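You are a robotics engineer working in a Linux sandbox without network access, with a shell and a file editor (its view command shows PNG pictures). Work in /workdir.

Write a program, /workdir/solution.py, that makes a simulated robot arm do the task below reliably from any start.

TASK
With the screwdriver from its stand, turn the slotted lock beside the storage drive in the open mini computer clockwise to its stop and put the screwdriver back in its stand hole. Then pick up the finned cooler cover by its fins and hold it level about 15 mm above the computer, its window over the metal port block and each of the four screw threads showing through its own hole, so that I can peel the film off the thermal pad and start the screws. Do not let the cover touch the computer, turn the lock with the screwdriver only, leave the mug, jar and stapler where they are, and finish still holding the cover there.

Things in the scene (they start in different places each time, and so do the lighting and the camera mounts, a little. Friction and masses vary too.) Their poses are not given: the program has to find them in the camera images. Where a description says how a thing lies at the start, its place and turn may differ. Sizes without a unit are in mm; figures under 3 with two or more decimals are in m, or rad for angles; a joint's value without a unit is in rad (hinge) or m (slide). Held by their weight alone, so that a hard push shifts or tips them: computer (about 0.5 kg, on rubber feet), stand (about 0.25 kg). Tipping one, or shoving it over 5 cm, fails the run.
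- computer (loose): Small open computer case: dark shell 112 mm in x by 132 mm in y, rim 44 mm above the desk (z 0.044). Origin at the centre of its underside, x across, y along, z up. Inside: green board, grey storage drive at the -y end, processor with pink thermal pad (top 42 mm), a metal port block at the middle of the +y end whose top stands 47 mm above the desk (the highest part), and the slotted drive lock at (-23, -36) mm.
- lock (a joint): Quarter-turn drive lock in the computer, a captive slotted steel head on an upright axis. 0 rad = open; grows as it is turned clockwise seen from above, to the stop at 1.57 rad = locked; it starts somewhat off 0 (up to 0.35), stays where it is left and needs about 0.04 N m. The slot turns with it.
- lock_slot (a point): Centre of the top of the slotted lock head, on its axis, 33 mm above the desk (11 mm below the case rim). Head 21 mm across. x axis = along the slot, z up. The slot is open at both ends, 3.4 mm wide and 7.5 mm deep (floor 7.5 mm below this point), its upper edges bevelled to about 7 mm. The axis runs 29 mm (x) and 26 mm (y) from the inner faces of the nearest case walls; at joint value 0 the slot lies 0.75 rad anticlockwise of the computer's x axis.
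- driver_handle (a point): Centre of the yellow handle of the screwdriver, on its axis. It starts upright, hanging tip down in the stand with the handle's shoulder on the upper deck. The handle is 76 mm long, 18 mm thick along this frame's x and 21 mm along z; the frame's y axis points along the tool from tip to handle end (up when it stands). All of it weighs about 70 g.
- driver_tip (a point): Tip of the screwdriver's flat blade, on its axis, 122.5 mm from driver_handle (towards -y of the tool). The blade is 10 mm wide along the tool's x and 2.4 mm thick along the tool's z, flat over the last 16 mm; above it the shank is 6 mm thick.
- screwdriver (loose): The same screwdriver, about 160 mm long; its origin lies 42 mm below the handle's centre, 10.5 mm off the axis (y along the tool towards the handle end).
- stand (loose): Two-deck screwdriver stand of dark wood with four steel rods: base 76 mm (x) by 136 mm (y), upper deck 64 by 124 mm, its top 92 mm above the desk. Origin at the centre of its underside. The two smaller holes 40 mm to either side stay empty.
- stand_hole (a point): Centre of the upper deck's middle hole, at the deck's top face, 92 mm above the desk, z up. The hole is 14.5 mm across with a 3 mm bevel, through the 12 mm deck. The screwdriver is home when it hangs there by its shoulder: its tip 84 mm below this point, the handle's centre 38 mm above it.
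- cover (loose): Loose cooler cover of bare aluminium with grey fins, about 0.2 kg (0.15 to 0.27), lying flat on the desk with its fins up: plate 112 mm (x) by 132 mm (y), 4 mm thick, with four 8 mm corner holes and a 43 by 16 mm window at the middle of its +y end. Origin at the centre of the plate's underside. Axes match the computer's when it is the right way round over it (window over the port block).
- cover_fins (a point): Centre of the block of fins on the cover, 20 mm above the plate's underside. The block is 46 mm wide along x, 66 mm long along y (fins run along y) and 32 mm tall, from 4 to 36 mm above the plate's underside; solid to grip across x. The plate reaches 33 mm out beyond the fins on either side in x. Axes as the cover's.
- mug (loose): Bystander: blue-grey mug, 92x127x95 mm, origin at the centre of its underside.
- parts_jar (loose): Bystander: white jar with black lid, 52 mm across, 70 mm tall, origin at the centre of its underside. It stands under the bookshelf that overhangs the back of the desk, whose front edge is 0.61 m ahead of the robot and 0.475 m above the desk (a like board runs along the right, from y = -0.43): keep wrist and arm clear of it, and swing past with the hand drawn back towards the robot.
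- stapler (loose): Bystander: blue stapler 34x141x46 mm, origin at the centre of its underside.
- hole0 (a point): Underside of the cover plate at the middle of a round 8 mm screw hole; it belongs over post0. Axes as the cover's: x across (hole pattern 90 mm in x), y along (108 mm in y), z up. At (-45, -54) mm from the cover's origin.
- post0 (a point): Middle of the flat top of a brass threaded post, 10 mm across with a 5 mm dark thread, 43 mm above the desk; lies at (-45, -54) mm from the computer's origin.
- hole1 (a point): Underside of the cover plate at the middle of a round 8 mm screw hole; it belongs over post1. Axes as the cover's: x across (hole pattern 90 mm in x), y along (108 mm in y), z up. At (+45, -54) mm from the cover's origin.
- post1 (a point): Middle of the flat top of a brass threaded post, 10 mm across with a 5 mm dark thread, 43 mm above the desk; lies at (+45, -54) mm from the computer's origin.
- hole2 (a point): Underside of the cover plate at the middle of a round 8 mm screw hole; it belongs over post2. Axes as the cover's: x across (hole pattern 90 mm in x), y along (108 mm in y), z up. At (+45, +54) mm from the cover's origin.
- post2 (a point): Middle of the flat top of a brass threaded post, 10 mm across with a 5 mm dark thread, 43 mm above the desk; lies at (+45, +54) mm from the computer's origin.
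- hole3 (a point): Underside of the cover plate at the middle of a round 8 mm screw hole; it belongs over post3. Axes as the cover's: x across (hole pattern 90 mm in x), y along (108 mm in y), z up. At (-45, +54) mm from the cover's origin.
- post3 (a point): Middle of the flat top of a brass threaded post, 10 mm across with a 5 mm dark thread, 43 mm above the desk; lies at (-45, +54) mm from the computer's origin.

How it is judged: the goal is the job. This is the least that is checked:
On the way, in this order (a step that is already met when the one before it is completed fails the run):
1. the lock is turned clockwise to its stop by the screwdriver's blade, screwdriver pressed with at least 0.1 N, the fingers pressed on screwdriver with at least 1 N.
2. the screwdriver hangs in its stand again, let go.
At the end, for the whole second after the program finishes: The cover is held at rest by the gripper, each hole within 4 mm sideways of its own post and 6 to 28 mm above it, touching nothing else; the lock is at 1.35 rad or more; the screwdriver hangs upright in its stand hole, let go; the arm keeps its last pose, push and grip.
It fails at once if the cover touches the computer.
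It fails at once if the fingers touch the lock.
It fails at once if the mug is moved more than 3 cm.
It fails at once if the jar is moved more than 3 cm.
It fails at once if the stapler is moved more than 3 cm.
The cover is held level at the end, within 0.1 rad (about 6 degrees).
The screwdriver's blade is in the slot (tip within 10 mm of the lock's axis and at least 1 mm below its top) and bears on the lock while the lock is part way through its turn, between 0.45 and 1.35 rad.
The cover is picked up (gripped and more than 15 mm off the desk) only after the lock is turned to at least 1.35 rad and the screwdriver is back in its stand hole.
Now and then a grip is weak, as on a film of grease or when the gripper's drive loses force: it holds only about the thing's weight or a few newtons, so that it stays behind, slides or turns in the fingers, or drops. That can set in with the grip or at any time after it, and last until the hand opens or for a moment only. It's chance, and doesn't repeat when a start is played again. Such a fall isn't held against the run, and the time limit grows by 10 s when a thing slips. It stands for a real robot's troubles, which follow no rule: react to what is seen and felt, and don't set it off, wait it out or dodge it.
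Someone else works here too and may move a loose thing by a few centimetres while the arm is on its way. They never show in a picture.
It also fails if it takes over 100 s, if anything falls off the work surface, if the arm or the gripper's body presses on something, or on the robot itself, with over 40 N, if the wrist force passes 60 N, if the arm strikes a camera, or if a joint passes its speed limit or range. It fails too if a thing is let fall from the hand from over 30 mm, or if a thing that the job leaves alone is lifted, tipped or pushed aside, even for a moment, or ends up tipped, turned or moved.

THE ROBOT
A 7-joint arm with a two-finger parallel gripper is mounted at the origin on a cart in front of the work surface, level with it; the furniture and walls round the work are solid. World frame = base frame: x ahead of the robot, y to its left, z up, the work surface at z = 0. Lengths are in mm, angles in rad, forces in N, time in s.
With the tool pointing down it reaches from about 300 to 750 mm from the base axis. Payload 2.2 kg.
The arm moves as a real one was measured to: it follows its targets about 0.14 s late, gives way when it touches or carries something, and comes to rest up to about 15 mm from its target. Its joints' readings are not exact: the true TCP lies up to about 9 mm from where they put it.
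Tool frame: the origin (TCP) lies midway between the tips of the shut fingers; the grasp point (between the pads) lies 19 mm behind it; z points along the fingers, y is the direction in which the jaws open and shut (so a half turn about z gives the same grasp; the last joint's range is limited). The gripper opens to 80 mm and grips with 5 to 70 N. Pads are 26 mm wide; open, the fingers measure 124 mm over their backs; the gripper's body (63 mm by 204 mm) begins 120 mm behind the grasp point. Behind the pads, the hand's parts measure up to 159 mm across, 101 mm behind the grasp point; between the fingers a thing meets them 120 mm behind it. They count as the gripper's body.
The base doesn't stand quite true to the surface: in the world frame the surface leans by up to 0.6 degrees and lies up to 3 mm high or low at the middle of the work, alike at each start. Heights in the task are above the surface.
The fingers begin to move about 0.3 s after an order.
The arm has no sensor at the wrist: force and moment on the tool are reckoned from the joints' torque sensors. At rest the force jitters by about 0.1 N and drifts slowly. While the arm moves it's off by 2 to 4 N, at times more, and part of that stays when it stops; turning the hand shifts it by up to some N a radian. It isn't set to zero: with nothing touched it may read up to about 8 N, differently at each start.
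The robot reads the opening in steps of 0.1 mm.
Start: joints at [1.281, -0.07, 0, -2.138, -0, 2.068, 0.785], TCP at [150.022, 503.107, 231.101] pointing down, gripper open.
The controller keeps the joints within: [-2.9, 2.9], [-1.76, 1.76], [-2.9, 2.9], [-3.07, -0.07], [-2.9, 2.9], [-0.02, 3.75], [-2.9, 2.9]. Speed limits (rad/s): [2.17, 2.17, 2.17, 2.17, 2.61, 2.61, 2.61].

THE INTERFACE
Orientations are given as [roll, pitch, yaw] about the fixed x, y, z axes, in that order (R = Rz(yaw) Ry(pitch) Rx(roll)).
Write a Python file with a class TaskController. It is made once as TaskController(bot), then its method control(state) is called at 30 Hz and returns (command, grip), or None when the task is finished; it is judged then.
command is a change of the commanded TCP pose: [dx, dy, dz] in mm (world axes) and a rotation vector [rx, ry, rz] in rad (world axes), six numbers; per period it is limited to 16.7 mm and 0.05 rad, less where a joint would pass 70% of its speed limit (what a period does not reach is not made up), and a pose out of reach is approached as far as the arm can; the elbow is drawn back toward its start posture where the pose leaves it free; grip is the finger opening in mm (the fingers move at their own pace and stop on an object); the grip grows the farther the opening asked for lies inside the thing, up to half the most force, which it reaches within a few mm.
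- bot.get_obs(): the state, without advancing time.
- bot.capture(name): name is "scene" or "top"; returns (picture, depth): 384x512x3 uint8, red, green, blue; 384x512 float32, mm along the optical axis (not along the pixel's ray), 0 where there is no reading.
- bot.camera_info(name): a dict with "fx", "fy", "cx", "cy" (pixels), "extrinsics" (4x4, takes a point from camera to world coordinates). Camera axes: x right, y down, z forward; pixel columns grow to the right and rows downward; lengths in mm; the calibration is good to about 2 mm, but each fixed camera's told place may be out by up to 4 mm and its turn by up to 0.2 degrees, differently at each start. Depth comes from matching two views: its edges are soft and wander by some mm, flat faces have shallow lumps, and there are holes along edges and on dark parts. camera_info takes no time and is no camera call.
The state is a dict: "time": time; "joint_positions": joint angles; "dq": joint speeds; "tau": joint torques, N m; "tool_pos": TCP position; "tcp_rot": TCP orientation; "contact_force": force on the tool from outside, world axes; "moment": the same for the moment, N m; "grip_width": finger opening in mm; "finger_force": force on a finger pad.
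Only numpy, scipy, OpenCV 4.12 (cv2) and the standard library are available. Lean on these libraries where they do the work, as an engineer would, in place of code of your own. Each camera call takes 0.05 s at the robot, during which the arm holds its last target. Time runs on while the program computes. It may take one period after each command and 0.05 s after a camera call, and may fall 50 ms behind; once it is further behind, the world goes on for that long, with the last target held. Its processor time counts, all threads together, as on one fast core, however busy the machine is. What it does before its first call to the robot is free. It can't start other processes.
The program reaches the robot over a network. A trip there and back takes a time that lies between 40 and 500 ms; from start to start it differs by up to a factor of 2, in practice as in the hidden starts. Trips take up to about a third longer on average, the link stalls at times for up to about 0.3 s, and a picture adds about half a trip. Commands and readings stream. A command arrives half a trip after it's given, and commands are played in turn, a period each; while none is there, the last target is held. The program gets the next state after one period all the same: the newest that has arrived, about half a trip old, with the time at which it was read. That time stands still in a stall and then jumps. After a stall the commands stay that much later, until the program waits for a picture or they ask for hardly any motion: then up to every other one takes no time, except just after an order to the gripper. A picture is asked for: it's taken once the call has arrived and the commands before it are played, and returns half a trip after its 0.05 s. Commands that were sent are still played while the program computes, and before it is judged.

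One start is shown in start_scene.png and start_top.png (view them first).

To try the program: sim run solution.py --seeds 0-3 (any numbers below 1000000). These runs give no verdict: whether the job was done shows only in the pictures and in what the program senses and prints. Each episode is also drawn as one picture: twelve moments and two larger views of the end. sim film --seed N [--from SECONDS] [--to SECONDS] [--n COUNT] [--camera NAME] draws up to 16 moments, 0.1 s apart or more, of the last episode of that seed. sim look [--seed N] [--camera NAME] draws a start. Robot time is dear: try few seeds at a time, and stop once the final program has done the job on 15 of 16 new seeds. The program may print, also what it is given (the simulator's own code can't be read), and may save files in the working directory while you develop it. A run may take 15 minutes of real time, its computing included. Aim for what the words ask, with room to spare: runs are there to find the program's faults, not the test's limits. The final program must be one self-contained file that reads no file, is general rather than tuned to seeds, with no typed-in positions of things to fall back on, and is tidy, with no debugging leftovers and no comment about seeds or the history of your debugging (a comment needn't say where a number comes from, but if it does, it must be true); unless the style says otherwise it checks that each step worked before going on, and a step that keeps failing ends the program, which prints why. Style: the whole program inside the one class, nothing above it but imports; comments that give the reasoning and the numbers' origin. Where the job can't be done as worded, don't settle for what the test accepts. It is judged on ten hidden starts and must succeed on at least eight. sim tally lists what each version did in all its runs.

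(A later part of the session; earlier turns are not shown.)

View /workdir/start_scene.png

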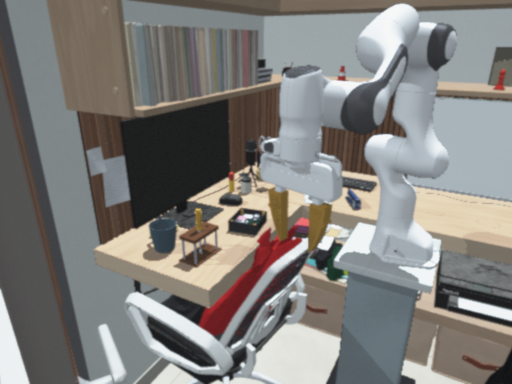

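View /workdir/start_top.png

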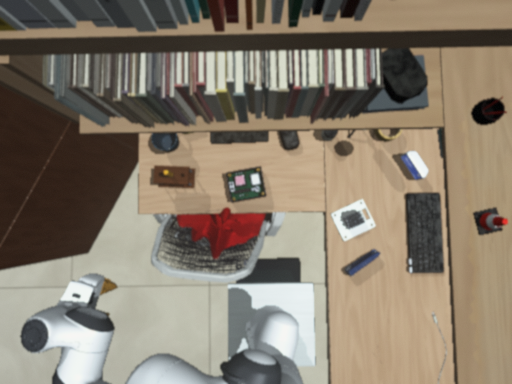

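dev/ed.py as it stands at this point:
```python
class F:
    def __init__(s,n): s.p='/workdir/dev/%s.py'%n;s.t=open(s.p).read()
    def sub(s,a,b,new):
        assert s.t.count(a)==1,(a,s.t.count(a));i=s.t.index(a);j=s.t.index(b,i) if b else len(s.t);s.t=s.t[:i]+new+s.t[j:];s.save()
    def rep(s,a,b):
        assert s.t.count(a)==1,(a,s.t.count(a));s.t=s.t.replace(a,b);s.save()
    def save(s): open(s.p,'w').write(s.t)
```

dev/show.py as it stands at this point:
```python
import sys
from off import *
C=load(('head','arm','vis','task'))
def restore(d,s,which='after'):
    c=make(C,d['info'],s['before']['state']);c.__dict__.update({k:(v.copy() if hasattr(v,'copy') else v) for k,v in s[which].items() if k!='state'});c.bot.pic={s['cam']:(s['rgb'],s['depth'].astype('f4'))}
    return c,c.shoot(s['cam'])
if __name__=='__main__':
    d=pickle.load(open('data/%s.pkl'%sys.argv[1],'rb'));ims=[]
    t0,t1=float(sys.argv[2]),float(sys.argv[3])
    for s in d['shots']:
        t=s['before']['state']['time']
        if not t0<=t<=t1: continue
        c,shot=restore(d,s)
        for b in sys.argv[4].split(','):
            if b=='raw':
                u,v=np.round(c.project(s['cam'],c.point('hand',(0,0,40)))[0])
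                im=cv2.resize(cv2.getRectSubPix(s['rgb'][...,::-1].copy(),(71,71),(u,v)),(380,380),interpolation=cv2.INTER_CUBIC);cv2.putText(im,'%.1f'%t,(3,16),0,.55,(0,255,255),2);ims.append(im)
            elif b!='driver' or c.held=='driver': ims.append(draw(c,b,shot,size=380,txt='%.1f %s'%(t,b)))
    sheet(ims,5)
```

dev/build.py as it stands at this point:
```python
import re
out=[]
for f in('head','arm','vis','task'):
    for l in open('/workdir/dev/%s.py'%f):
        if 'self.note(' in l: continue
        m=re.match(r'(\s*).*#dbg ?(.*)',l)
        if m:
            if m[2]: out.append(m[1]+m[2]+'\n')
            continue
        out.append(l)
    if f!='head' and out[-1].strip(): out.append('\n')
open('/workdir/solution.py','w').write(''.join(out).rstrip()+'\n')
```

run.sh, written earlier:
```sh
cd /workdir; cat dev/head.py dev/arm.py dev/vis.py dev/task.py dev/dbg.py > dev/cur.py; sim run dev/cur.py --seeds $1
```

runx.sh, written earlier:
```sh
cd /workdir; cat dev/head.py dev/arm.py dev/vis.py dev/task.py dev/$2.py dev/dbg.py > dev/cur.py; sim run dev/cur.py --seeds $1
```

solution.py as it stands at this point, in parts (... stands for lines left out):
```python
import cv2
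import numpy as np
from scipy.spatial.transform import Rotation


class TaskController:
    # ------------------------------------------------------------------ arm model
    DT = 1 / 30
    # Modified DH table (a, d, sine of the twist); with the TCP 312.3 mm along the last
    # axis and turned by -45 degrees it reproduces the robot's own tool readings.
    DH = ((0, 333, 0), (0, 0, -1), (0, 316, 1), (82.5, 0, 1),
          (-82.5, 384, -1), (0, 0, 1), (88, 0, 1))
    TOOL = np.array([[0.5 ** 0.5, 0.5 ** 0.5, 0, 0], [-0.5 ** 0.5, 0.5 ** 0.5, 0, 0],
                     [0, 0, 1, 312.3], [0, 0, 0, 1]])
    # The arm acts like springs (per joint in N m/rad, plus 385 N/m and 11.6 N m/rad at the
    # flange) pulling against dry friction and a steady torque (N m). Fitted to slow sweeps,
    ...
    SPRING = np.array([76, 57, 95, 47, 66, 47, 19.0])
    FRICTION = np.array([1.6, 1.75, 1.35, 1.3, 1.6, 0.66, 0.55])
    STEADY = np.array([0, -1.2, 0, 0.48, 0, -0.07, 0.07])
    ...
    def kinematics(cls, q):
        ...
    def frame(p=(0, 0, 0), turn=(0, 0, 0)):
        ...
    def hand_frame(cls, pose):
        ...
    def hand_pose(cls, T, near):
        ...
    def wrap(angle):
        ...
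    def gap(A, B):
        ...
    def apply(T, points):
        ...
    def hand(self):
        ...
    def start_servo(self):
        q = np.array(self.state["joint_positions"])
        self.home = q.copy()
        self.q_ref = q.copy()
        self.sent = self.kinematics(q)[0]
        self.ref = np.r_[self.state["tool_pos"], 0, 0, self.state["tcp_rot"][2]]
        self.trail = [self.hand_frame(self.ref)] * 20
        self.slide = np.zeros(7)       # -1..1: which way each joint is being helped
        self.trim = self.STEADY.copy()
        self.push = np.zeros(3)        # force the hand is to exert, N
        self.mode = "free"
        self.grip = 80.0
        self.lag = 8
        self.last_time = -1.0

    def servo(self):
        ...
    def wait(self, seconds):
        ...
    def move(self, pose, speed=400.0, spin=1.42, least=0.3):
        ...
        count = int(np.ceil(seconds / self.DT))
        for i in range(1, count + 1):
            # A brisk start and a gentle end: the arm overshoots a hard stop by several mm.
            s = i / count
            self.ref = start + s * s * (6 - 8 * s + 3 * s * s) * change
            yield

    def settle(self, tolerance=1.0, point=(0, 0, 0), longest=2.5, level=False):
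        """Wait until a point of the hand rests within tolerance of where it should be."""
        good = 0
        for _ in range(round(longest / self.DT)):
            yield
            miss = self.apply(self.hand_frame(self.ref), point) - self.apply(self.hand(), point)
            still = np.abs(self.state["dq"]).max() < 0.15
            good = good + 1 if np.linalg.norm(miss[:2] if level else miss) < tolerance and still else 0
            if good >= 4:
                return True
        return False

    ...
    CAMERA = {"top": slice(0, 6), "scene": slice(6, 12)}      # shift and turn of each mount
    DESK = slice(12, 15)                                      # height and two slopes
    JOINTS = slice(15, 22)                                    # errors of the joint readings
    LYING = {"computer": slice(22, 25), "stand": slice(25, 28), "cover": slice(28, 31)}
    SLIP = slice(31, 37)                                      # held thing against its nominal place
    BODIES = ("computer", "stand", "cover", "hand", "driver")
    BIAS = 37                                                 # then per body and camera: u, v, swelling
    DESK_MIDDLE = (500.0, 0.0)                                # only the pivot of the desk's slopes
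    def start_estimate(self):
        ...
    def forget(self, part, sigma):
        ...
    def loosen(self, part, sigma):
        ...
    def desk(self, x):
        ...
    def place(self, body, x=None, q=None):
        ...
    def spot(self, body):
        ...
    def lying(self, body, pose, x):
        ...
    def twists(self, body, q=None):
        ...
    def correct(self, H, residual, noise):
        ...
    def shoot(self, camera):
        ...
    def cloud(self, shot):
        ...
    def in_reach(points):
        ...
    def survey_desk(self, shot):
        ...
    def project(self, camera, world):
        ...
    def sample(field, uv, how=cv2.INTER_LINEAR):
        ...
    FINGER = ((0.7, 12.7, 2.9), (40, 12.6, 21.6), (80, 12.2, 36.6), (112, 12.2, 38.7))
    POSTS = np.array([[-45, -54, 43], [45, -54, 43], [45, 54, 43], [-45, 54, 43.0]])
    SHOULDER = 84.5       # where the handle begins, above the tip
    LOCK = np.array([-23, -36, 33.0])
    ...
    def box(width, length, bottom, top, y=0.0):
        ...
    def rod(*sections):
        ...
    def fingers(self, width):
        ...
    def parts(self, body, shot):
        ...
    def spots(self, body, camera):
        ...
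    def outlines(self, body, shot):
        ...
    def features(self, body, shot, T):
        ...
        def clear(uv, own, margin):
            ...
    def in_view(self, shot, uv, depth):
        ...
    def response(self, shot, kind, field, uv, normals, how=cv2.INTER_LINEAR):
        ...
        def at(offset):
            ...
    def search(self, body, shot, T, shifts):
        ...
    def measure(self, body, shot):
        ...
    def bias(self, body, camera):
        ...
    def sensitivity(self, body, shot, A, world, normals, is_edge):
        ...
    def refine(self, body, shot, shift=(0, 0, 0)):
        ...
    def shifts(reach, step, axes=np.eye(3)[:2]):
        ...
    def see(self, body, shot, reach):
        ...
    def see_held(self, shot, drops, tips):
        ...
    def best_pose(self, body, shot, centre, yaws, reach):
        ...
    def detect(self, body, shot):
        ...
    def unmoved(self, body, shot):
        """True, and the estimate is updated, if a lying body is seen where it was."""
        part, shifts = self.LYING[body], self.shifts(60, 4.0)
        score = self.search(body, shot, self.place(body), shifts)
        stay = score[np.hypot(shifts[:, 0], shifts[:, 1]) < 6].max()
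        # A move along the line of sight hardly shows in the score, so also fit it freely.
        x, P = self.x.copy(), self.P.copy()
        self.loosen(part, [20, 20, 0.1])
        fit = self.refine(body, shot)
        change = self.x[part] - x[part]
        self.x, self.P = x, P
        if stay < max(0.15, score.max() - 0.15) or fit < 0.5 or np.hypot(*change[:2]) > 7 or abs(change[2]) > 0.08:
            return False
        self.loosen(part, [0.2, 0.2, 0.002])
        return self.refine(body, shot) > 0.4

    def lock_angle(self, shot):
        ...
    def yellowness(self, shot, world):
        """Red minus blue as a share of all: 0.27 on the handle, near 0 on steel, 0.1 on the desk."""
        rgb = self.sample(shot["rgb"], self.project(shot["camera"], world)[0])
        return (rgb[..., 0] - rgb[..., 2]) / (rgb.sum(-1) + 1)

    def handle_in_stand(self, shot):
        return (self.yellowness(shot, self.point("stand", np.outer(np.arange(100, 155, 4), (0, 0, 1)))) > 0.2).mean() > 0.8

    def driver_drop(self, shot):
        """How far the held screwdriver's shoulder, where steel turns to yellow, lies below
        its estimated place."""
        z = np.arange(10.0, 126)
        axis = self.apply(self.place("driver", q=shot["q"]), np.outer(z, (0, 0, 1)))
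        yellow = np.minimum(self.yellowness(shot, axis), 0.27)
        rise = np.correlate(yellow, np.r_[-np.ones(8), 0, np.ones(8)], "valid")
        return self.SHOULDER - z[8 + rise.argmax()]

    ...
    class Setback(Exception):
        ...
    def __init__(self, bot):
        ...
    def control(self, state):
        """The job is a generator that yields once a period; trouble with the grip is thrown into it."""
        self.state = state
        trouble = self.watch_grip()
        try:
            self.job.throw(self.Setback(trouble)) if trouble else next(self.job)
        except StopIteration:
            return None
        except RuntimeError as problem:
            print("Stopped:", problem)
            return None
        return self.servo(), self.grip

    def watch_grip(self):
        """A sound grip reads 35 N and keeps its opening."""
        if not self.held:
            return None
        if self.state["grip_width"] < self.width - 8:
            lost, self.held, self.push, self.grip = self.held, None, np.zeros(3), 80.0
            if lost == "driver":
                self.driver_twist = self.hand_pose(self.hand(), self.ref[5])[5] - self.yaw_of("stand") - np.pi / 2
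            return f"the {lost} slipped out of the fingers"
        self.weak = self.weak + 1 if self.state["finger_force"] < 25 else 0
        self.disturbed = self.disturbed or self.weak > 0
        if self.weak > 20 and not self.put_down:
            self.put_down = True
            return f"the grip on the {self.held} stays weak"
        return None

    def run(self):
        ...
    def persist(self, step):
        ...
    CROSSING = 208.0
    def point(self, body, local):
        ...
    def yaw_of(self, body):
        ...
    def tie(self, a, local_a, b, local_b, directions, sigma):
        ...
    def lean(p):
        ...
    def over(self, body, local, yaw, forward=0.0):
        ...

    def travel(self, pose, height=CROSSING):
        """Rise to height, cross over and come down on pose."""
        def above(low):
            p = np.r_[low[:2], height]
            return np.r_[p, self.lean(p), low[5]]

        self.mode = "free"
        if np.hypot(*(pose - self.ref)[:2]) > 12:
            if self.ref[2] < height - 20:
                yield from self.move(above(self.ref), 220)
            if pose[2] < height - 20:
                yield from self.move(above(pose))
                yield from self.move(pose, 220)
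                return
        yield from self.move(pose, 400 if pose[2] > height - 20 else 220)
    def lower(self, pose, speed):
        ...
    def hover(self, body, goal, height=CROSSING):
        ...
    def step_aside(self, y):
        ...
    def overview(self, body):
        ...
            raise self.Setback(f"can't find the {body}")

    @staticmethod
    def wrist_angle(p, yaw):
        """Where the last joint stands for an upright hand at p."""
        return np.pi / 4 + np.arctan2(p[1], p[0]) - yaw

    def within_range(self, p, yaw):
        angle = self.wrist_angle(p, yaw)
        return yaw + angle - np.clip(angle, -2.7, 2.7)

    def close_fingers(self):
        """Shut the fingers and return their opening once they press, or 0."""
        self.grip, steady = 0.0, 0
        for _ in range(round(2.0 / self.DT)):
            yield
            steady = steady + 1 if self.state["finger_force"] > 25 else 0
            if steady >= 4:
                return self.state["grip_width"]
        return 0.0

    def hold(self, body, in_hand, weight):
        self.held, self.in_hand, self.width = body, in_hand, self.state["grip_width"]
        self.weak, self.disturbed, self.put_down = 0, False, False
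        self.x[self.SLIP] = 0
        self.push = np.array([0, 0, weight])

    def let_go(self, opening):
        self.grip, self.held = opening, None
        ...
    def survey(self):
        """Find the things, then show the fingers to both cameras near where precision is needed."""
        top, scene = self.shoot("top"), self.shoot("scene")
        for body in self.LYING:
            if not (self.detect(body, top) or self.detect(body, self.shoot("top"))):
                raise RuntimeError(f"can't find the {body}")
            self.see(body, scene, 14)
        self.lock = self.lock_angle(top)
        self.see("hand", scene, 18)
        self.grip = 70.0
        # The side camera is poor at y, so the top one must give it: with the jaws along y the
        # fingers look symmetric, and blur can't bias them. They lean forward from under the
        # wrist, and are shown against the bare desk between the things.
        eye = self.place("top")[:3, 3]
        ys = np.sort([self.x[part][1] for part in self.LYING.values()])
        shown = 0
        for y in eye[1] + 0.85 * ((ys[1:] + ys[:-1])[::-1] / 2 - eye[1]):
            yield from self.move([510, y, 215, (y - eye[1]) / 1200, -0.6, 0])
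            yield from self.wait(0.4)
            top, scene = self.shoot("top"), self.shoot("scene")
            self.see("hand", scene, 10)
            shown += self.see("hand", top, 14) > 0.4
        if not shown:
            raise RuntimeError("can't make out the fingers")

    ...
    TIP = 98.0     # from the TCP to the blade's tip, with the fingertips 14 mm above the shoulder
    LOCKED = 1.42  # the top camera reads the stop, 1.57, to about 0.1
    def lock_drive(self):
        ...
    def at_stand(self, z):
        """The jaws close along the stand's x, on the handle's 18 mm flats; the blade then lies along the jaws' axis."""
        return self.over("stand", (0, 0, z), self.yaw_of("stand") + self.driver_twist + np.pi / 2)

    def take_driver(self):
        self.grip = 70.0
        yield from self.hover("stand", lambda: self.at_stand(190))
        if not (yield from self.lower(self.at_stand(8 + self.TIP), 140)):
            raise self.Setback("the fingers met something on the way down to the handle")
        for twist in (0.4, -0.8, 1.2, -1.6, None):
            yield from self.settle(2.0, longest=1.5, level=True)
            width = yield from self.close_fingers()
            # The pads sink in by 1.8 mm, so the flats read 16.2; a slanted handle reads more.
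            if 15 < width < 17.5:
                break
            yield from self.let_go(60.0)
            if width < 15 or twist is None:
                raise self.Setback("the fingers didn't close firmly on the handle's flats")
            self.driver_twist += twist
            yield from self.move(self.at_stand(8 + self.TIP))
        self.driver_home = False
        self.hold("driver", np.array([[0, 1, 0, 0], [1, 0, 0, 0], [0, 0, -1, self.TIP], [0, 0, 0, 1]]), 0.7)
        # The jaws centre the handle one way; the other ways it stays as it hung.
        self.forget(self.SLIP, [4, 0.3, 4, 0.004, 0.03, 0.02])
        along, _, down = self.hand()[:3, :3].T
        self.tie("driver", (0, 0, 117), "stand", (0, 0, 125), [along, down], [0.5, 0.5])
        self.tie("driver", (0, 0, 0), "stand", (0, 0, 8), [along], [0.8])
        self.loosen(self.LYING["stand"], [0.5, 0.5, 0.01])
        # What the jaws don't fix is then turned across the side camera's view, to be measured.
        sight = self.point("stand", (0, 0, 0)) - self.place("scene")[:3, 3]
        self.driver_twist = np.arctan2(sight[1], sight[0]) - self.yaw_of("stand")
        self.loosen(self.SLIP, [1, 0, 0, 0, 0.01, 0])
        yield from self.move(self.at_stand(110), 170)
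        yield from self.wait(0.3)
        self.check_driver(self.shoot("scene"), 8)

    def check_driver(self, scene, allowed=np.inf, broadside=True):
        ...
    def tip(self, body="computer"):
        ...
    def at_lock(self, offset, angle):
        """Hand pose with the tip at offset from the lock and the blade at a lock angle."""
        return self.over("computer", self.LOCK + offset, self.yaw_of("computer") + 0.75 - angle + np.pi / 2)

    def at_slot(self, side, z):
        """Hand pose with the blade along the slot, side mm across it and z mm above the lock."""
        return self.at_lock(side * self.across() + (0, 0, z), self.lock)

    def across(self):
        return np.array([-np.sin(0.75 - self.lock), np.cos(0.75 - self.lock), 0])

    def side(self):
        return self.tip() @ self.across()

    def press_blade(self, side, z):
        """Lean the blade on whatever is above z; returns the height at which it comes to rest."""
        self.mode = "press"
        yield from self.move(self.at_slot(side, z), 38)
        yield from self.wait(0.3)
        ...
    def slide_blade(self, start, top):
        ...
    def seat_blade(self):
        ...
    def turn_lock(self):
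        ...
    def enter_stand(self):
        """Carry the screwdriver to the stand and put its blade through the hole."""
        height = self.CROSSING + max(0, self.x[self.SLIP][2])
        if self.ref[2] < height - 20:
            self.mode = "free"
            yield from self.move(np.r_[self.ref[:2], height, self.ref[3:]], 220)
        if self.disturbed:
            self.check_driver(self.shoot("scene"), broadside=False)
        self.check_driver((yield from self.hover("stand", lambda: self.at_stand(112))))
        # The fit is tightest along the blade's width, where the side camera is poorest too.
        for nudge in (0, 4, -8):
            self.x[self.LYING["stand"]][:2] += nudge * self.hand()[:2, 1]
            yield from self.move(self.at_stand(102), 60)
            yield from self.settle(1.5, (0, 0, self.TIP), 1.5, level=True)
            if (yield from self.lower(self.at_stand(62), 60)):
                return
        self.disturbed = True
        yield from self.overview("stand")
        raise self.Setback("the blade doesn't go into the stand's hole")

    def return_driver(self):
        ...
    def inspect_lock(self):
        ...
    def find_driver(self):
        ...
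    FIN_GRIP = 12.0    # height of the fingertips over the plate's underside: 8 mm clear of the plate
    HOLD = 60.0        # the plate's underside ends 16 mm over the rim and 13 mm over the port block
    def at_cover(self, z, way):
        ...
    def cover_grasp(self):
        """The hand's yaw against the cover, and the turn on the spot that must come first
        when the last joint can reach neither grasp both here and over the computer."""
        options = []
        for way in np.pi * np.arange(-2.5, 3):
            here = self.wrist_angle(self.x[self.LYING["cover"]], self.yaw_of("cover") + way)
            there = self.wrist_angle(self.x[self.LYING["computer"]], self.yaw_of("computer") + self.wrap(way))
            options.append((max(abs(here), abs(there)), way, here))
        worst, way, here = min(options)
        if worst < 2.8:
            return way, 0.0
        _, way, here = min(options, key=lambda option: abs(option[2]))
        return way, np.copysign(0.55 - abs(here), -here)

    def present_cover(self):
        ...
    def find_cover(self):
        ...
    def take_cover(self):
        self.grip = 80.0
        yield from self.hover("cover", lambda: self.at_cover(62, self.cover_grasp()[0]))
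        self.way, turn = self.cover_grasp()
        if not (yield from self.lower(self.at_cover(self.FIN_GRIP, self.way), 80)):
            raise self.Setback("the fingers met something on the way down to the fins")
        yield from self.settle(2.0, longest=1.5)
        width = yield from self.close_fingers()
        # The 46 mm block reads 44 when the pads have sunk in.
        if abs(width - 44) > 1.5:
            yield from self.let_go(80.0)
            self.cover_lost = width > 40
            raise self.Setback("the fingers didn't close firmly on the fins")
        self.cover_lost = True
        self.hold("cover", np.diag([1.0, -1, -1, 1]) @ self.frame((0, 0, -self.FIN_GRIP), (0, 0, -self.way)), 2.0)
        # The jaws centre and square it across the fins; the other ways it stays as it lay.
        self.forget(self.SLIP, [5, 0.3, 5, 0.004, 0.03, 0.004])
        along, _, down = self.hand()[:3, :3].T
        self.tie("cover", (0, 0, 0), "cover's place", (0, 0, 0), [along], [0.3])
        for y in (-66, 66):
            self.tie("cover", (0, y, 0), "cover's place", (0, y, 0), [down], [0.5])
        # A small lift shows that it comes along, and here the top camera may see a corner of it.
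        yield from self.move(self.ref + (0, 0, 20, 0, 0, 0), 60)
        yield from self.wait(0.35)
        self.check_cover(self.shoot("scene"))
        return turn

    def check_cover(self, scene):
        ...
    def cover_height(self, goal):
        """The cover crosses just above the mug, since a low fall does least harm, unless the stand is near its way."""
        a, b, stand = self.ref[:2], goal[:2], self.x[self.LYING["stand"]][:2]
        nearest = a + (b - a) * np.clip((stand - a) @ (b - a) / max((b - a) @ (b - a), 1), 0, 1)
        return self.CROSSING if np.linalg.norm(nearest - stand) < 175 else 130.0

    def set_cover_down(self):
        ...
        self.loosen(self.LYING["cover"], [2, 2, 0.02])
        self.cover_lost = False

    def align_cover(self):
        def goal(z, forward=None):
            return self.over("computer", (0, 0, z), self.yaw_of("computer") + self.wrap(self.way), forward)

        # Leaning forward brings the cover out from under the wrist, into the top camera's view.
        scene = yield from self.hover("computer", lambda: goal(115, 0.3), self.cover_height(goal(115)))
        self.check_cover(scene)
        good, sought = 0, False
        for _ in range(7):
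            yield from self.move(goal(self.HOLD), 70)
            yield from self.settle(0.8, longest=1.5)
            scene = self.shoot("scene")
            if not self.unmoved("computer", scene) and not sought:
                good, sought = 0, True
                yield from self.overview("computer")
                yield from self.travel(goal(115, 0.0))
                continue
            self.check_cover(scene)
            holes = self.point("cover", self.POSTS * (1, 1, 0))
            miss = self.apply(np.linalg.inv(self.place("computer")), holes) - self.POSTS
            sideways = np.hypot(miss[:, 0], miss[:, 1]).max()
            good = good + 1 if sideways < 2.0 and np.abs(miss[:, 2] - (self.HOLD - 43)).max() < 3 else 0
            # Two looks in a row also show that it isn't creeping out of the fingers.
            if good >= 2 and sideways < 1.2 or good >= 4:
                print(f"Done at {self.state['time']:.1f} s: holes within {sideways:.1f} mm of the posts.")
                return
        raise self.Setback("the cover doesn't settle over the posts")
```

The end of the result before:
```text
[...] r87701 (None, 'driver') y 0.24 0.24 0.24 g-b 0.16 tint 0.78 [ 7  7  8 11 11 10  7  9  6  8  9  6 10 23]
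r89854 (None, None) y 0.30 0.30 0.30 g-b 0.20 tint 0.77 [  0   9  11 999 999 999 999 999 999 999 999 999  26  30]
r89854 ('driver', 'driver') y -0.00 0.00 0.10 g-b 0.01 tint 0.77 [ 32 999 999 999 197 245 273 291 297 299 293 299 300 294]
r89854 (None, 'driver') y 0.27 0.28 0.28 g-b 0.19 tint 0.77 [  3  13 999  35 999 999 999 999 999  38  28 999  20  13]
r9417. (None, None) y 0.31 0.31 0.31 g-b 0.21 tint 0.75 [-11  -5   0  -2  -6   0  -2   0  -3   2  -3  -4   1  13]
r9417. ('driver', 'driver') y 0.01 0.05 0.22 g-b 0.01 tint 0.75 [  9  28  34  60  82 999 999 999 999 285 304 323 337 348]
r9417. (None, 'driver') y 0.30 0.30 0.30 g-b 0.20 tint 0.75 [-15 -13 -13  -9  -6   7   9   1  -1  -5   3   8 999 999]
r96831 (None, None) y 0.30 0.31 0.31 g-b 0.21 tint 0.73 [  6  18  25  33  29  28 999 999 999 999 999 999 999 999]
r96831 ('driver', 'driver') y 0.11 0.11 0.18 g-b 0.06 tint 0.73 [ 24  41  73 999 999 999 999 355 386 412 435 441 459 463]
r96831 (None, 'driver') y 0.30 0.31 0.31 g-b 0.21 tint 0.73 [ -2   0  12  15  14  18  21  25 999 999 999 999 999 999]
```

```bash
cd /workdir/dev; python3 - <<'E'
from ed import F
v=F('vis')
v.sub('''        """Red minus blue as a share''','''        rgb = self.sample''','''        """Red minus blue as a share of all: 0.18 to 0.32 on the handle, 0.1 on the desk, 0 on steel."""
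''')
v.sub('''        return (self.yellowness(shot, self.point("stand"''','''    def driver_drop''','''        axis = self.point("stand", np.outer(np.arange(102, 155, 4), (0, 0, 1)))
        return np.percentile(self.yellowness(shot, axis), 15) > 0.145

''')
E
sed -i "s/+2.0/+1.1/" x4.py; cd ..; bash dev/runx.sh 12 x3 | grep -v "   top\|held\|shank"; bash dev/runx.sh 11 x4 | grep -v "   top\|shank"
```

```text
seed 12: ran (69.58 s, 0.41 s of it while the program computed)
  peaks (forces smoothed over 0.04 s; joint_speed as a share of its limit): {'wrist_N': 6.55, 'joint_speed': 0.52}
  printed:
      0.3 found [ 487.37 -310.81   -0.04  501.45  -40.68    0.17  489.81  198.07   -0.11] 0.27
      8.4 unmoved stand 0.316 0.662 0.85 [-18.29  19.28  -0.1 ]
     10.3 overview stand [-18.01  20.01  -0.23]
     12.0 unmoved stand 0.68 0.68 0.875 [-0.47  0.37 -0.01]
     14.4 closed 16.16
     16.5 driver False -1.5 [-0.25 -0.   -1.07  0.   -0.12  0.  ]
     19.8 unmoved computer 0.7 0.7 0.947 [ 0.47 -0.49 -0.  ]
     19.8 driver False -1.5 [-0.2   0.   -1.11  0.   -0.17  0.  ]
     22.2 pressed -1.511 [ 0.64 -1.37 -6.09]
     25.2 turned [ 1.03 -1.51 -6.69]
     29.6 unmoved stand 0.684 0.855 0.897 [  9.22 -17.74   0.04]
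     31.4 overview stand [ 10.01 -18.92   0.16]
     33.7 unmoved stand 0.854 0.854 0.893 [-0.19  0.72 -0.  ]
     33.7 driver False -1.5 [-0.25  0.01 -1.    0.   -0.03  0.  ]
     39.0 lock here 1.539 [-0.09  0.12 -0.  ]
     42.5 unmoved cover 0.473 0.902 0.6 [-8.39 -6.1   0.06]
     45.5 overview cover [-8.97 18.12 -0.15]
     49.2 unmoved cover 0.906 0.906 0.914 [ 1.41 -0.81  0.01]
     51.6 closed 43.935
     58.3 unmoved computer 0.595 0.623 0.875 [  6.66 -13.09  -0.02]
     60.9 overview computer [  6.87 -14.18   0.17]
     64.0 unmoved computer 0.701 0.701 0.971 [ 0.01  5.24 -0.02]
     67.2 unmoved computer 0.695 0.695 0.696 [-0.01 -1.59 -0.01]
     67.4 final [ 0.3   0.29 17.26  0.3   0.45 17.17  0.11  0.45 17.12  0.11  0.28 17.21]
     68.0 unmoved computer 0.697 0.697 0.696 [ 0.08 -1.35 -0.01]
     68.2 final [ 0.26 -0.19 17.3   0.26 -0.13 17.2   0.2  -0.13 17.21  0.2  -0.19 17.3 ]
    Done at 68.2 s: holes within 0.3 mm of the posts.
    LOG r61739
seed 12 drawn, picture: /workdir/pics/film_59_12.png
1 run
seed 11: ran (45.96 s, 0.36 s of it while the program computed)
  peaks (forces smoothed over 0.04 s; joint_speed as a share of its limit): {'wrist_N': 5.16, 'joint_speed': 0.52}
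  printed:
      0.3 found [ 497.03 -241.7     0.08  510.84  298.42    0.06  515.08  -20.02   -3.15] 0.192
      9.9 unmoved cover 0.93 0.93 1.0 [ 0.17  1.31 -0.  ]
     12.2 closed 43.935
     13.3    held cover 1.0 1.0 [0.2 0. ]
     17.7 unmoved cover 0.924 0.924 1.0 [ 0.89 -3.34 -0.  ]
     20.8 closed 43.935
     21.9    held cover 1.0 1.0 [-0.91  0.  ]
     23.7 FALTER 24.233 44.137
    At 24.0 s: the cover slipped out of the fingers
     30.1 unmoved cover 0.923 0.923 1.0 [-0.9   1.41 -0.01]
     32.2 closed 43.935
     33.4    held cover 0.966 1.0 [-0.07  0.  ]
     38.8 unmoved computer 0.738 0.738 0.923 [-0.11  0.25  0.01]
     38.8    held cover 0.875 0.84 [ 3.25 -0.02]
     42.1 unmoved computer 0.792 0.792 0.929 [-0.28  0.27  0.  ]
     42.1    held cover 0.958 0.917 [ 1.24 -0.  ]
     42.4 final [ 0.7  -0.73 17.16  0.7  -0.71 17.02  0.68 -0.71 16.85  0.68 -0.73 16.99]
     44.4 unmoved computer 0.79 0.79 0.929 [-0.24  0.18  0.  ]
     44.4    held cover 0.875 0.917 [ 1.55 -0.02]
     44.6 final [ 0.18 -0.19 16.58  0.18 -0.28 16.48  0.29 -0.28 16.53  0.29 -0.19 16.63]
    Done at 44.6 s: holes within 0.4 mm of the posts.
    LOG r81254
seed 11 drawn, picture: /workdir/pics/film_60_11.png
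1 run
```

```bash
cd /workdir/dev; cat > t21.py <<'E'
from show import *
miss=0;tot=0;seen=set()
for f in sorted(glob.glob('../data/r*.pkl')):
    d=pickle.load(open(f,'rb'))
    for s in d['shots'][6:]:
        if s['cam']!='scene': continue
        c,shot=restore(d,s,'after');c.note=lambda*a:0
        if s['before']['held']!=c.held: continue
        p=c.hand()[:2,3];b=min(c.LYING,key=lambda b:np.linalg.norm(c.x[c.LYING[b]][:2]-p))
        if b==c.held or np.linalg.norm(c.x[c.LYING[b]][:2]-p)>50 or (f,b,c.held,c.hand()[2,3]<90) in seen: continue
        x,P=c.x.copy(),c.P.copy()
        if not c.unmoved(b,shot): continue
        seen.add((f,b,c.held,c.hand()[2,3]<90))
        for r in(14,22,32,42):
            for a in(-1.1,2.04,-.7,2.44,-1.5,1.64,.5,3.6):
                c.x,c.P=x.copy(),P.copy();c.x[c.LYING[b]][:2]+=r*np.array([np.cos(a),np.sin(a)]);tot+=1
                if c.unmoved(b,shot): miss+=1;print(f[8:14],b,c.held,'%.0f'%c.state['time'],x[c.LYING[b]][:2],r,a)
print(miss,tot)
E
python3 t21.py
```

```text
r31063 stand driver 14 [512.46 349.77] 14 2.04
r31063 stand driver 14 [512.46 349.77] 14 1.64
r47895 cover None 45 [481.72  73.88] 14 0.5
r61739 computer cover 64 [ 487.75 -311.71] 14 1.64
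r66492 cover None 43 [ 526.77 -286.13] 14 3.6
r96831 stand driver 19 [503.23 -31.72] 22 -1.5
r96831 stand driver 19 [503.23 -31.72] 22 1.64
7 2432
```

```bash
cd /workdir/dev; python3 - <<'E'
from ed import F
h,a,v,t=F('head'),F('arm'),F('vis'),F('task')
h.t=h.t.rstrip()+'''
    """Locks the drive with the screwdriver, hangs that up, and holds the cover over the computer.

    A pixel of either camera is about 4 mm wide at the desk, more than the job's tolerances. So
    outlines of the things and of the fingers are fitted to a fraction of a pixel, and one filter
    turns them into the poses of cameras, arm and things. A servo that knows the arm's friction
    brings the hand there, and the blade feels for the last millimetres. Units: mm, rad, N, s.
    """

''';h.save()
a.rep('''        self.mode = "free"
        self.grip = 80.0
        self.lag = 8
''','''        # "free" follows the reference; "press" accepts being held up above it; "drag" does too,
        # and keeps the integrator from winding up against friction at the tool.
        self.mode = "free"
        self.grip = 80.0
''')
a.t=a.t.replace("self.lag","self.LAG");a.save()
a.rep("    DT = 1 / 30\n","    DT = 1 / 30\n    LAG = 8      # periods from a command to its effect in the readings: 0.14 s and a usual trip\n")
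a.rep('''        """Wait until a point of the hand rests within tolerance of where it should be."""
        good = 0''','''        """Give a point of the hand time to come to rest within tolerance of where it should be
        (if level, whatever its height)."""
        good = 0''')
a.rep('''            if good >= 4:
                return True
        return False
''','''            if good >= 4:
                return
''')
a.rep("def settle(self, tolerance=1.0, point=(0, 0, 0), longest=2.5, level=False)","def settle(self, tolerance, point=(0, 0, 0), longest=1.5, level=False)")
t.t=t.t.replace(", longest=1.5","").replace("(0, 0, self.TIP), 1.5, level","(0, 0, self.TIP), level");t.save()
t.rep('''            self.job.throw(self.Setback(trouble)) if trouble else next(self.job)
''','''            if trouble:
                self.job.throw(self.Setback(trouble))
            else:
                next(self.job)
''')
t.rep('''        """The jaws close along the stand's x, on the handle's 18 mm flats; the blade then lies along the jaws' axis."""
''','''        """Hand pose over the hole, with the jaws facing the handle's 18 mm flats (at first along
        the stand's x). The blade's width then lies along the jaws' axis."""
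''')
t.rep('''        """The cover crosses just above the mug, since a low fall does least harm, unless the stand is near its way."""
''','''        """A low fall does least harm, so the cover crosses just above the mug's 95 mm, unless
        the stand is near its way (the half diagonals of the two add up to 165 mm)."""
''')
t.rep('''                self.driver_twist = self.hand_pose(self.hand(), self.ref[5])[5] - self.yaw_of("stand") - np.pi / 2
''','''                # If it stayed in the stand, it hangs turned as the hand is now.
                yaw = self.hand_pose(self.hand(), self.ref[5])[5]
                self.driver_twist = yaw - self.yaw_of("stand") - np.pi / 2
''')
t.rep('''        if self.weak > 20 and not''','''        # A brief dip only calls for a fresh look; after 0.7 s the thing is put back and gripped anew.
        if self.weak > 20 and not''')
t.rep("then show the fingers to both cameras near where precision is needed.","then show the fingers to both cameras to tie the arm to them.")
t.rep('''    def across(self):
''','''    def across(self):
        """Direction across the slot, in the computer's axes."""
''')
t.rep('''    def side(self):
''','''    def side(self):
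        """How far the tip is to the side of the slot."""
''')
t.rep('''    def within_range(self, p, yaw):
''','''    def within_range(self, p, yaw):
        """The nearest yaw that leaves the last joint 0.2 rad short of its limit."""
''')
t.rep('''    def hold(self, body, in_hand, weight):
''','''    def hold(self, body, in_hand, weight):
        """From now on the body moves with the hand, which also bears its weight."""
''')
t.rep('''        # Leaning forward brings the cover''','''        # Leaning forward brings the cover''')
t.rep('''            if not self.unmoved("computer", scene) and not sought:
''','''            # The cover hides part of the computer here, so a doubt is checked from above only once.
            if not self.unmoved("computer", scene) and not sought:
''')
t.rep('''            # Two looks in a row also show that it isn't creeping out of the fingers.
''','''            # An 8 mm hole shows all of a 5 mm thread when it is within 1.5 mm. Two good looks
            # in a row also show that the cover isn't creeping out of the fingers.
''')
t.rep("if good >= 2 and sideways < 1.2 or good >= 4:","if good >= 2 and sideways < 1.0 or good >= 4:")
t.rep("        return way, np.copysign(0.55 - abs(here), -here)","        # Turning this grasp to 0.55 rad brings the opposite one to 2.6 rad.\n        return way, np.copysign(0.55 - abs(here), -here)")
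v.rep('''        if stay < max(0.15''','''        # In place, the free fit stays within about 5 mm; a move is one of centimetres.
        if stay < max(0.15''')
E
python3 build.py; cd ..; python3 -m pyflakes solution.py; awk 'length>118{print FILENAME": "FNR": "length}' solution.py; wc -l solution.py; sed -n 1,30p solution.py; grep -n "note\|dbg\|seed" solution.py; sim run solution.py --seeds 100-107
```

```text
1294 solution.py
import cv2
import numpy as np
from scipy.spatial.transform import Rotation


class TaskController:
    """Locks the drive with the screwdriver, hangs that up, and holds the cover over the computer.

    A pixel of either camera is about 4 mm wide at the desk, more than the job's tolerances. So
    outlines of the things and of the fingers are fitted to a fraction of a pixel, and one filter
    turns them into the poses of cameras, arm and things. A servo that knows the arm's friction
    brings the hand there, and the blade feels for the last millimetres. Units: mm, rad, N, s.
    """

    # ------------------------------------------------------------------ arm model
    DT = 1 / 30
    LAG = 8      # periods from a command to its effect in the readings: 0.14 s and a usual trip
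    # Modified DH table (a, d, sine of the twist); with the TCP 312.3 mm along the last
    # axis and turned by -45 degrees it reproduces the robot's own tool readings.
    DH = ((0, 333, 0), (0, 0, -1), (0, 316, 1), (82.5, 0, 1),
          (-82.5, 384, -1), (0, 0, 1), (88, 0, 1))
    TOOL = np.array([[0.5 ** 0.5, 0.5 ** 0.5, 0, 0], [-0.5 ** 0.5, 0.5 ** 0.5, 0, 0],
                     [0, 0, 1, 312.3], [0, 0, 0, 1]])
    # The arm acts like springs (per joint in N m/rad, plus 385 N/m and 11.6 N m/rad at the
    # flange) pulling against dry friction and a steady torque (N m). Fitted to slow sweeps,
    # but for joint 1's friction (2.9): in small sideways moves joint 3 gives way before it.
    SPRING = np.array([76, 57, 95, 47, 66, 47, 19.0])
    FRICTION = np.array([1.6, 1.75, 1.35, 1.3, 1.6, 0.66, 0.55])
    STEADY = np.array([0, -1.2, 0, 0.48, 0, -0.07, 0.07])

seed 100: ran (55.27 s, 0.44 s of it while the program computed)
  peaks (forces smoothed over 0.04 s; joint_speed as a share of its limit): {'wrist_N': 7.49, 'joint_speed': 0.52}
  printed:
    Done at 53.9 s: holes within 0.8 mm of the posts.
seed 101: ran (51.24 s, 0.42 s of it while the program computed)
  peaks (forces smoothed over 0.04 s; joint_speed as a share of its limit): {'wrist_N': 5.77, 'joint_speed': 0.51}
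  printed:
    Done at 49.9 s: holes within 0.6 mm of the posts.
seed 102: ran (56.34 s, 0.47 s of it while the program computed)
  peaks (forces smoothed over 0.04 s; joint_speed as a share of its limit): {'wrist_N': 6.8, 'joint_speed': 0.5}; upsets: ['computer was moved 26 mm at 14.9 s']
  printed:
    Done at 55.0 s: holes within 0.1 mm of the posts.
seed 103: ran (60.62 s, 0.35 s of it while the program computed)
  peaks (forces smoothed over 0.04 s; joint_speed as a share of its limit): {'wrist_N': 8.89, 'joint_speed': 0.51}; upsets: ['computer was moved 18 mm at 16.1 s']
  printed:
    Done at 59.3 s: holes within 0.6 mm of the posts.
seed 104: ran (57.13 s, 0.51 s of it while the program computed)
  peaks (forces smoothed over 0.04 s; joint_speed as a share of its limit): {'wrist_N': 7.36, 'joint_speed': 0.52}
  printed:
    Done at 55.8 s: holes within 0.8 mm of the posts.
seed 105: ran (54.05 s, 0.43 s of it while the program computed)
  peaks (forces smoothed over 0.04 s; joint_speed as a share of its limit): {'wrist_N': 5.34, 'joint_speed': 0.52}; upsets: ['computer was moved 29 mm at 14.7 s']
  printed:
    Done at 52.7 s: holes within 0.7 mm of the posts.
seed 106: ran (70.01 s, 0.34 s of it while the program computed)
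  peaks (forces smoothed over 0.04 s; joint_speed as a share of its limit): {'wrist_N': 8.14, 'joint_speed': 0.5}
  printed:
    At 27.1 s: the blade didn't meet the lock at the expected height
    Done at 68.7 s: holes within 0.3 mm of the posts.
seed 107: ran (72.04 s, 0.48 s of it while the program computed)
  peaks (forces smoothed over 0.04 s; joint_speed as a share of its limit): {'wrist_N': 8.34, 'joint_speed': 0.55}
  printed:
    At 51.7 s: the grip on the cover stays weak
    At 51.9 s: the cover slipped out of the fingers
    Done at 70.7 s: holes within 0.8 mm of the posts.
seed 100 drawn, picture: /workdir/pics/film_68_100.png
seed 101 drawn, picture: /workdir/pics/film_68_101.png
seed 102 drawn, picture: /workdir/pics/film_68_102.png
seed 103 drawn, picture: /workdir/pics/film_68_103.png
seed 104 drawn, picture: /workdir/pics/film_68_104.png
seed 105 drawn, picture: /workdir/pics/film_68_105.png
seed 106 drawn, picture: /workdir/pics/film_68_106.png
seed 107 drawn, picture: /workdir/pics/film_68_107.png
8 run
```

```bash
cd /workdir; bash dev/run.sh 106 | grep -v "   top\|held"
```

View /workdir/pics/film_68_106.png

```text
seed 106: ran (69.16 s, 0.47 s of it while the program computed)
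  peaks (forces smoothed over 0.04 s; joint_speed as a share of its limit): {'wrist_N': 8.06, 'joint_speed': 0.5}
  printed:
      0.4 found [ 522.64  355.12   -0.16  535.47  -48.82   -0.2   490.35 -298.11    2.88] 0.217
      9.2 unmoved stand 0.794 0.794 0.894 [ 0.29 -0.92 -0.02]
     11.6 closed 16.16
     13.4 driver False -3.5 [-0.38 -0.   -0.09 -0.   -0.14 -0.  ]
     13.4    shank 1.0 [-0.   -0.   -0.11  0.    0.43 -0.  ]
     16.8 unmoved computer 0.924 0.924 0.971 [ 0.61 -0.57  0.  ]
     16.8 driver False -1.5 [-0.01 -0.   -0.09  0.    0.43 -0.  ]
     16.8    shank 0.909 [-0.31  0.14  0.06 -0.11  0.21 -0.02]
     19.9 pressed -1.525 [ 0.55 -1.45  0.71]
     20.7    swept -3 -9.372 -4.462 [ 2.85 -3.5   1.39]
     22.2    swept 3 13.671 2.325 [-1.58  1.77  0.28]
     22.7    swept -7 -5.175 -1.385 [ 0.75 -1.16 -0.35]
     22.7    swept 7 0.615 -1.385 [ 0.75 -1.16 -0.35]
     23.6 pressed -1.068 [ -1.11  -1.89 -14.03]
     27.0 pressed 11.83 [-4.63 11.   -6.32]
     30.2 turned [-3.06  5.79 -7.07]
     34.7 unmoved stand 0.77 0.77 0.971 [ 0.71 -0.78 -0.03]
     34.7 driver False -3.5 [-0.69  0.12  0.05 -0.1  -1.11 -0.02]
     34.7    shank 1.0 [-1.01  0.12  0.09 -0.1  -0.58 -0.02]
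     40.0 lock here 1.54 [-3.72  8.13 -0.07]
     45.4 unmoved cover 0.949 0.949 1.0 [-2.11 -7.13 -0.04]
     48.5 overview cover [ 0.2   0.16 -0.  ]
     52.2 unmoved cover 0.948 0.948 0.962 [-2.33 -7.55 -0.04]
     54.4 closed 44.036
     63.1 unmoved computer 0.902 0.902 1.0 [ 0.65 -0.33  0.  ]
     66.4 unmoved computer 0.921 0.921 1.0 [ 0.06 -0.04 -0.  ]
     66.7 final [ 0.06  1.35 17.11  0.06  1.46 16.77 -0.07  1.45 17.76 -0.07  1.34 18.11]
     67.5 unmoved computer 0.917 0.917 1.0 [ 0.28 -0.39 -0.  ]
     67.7 final [-0.   -0.17 16.72 -0.    0.15 16.62 -0.38  0.15 16.97 -0.38 -0.17 17.08]
    Done at 67.7 s: holes within 0.4 mm of the posts.
    LOG r97600
seed 106 drawn, picture: /workdir/pics/film_69_106.png
1 run
```

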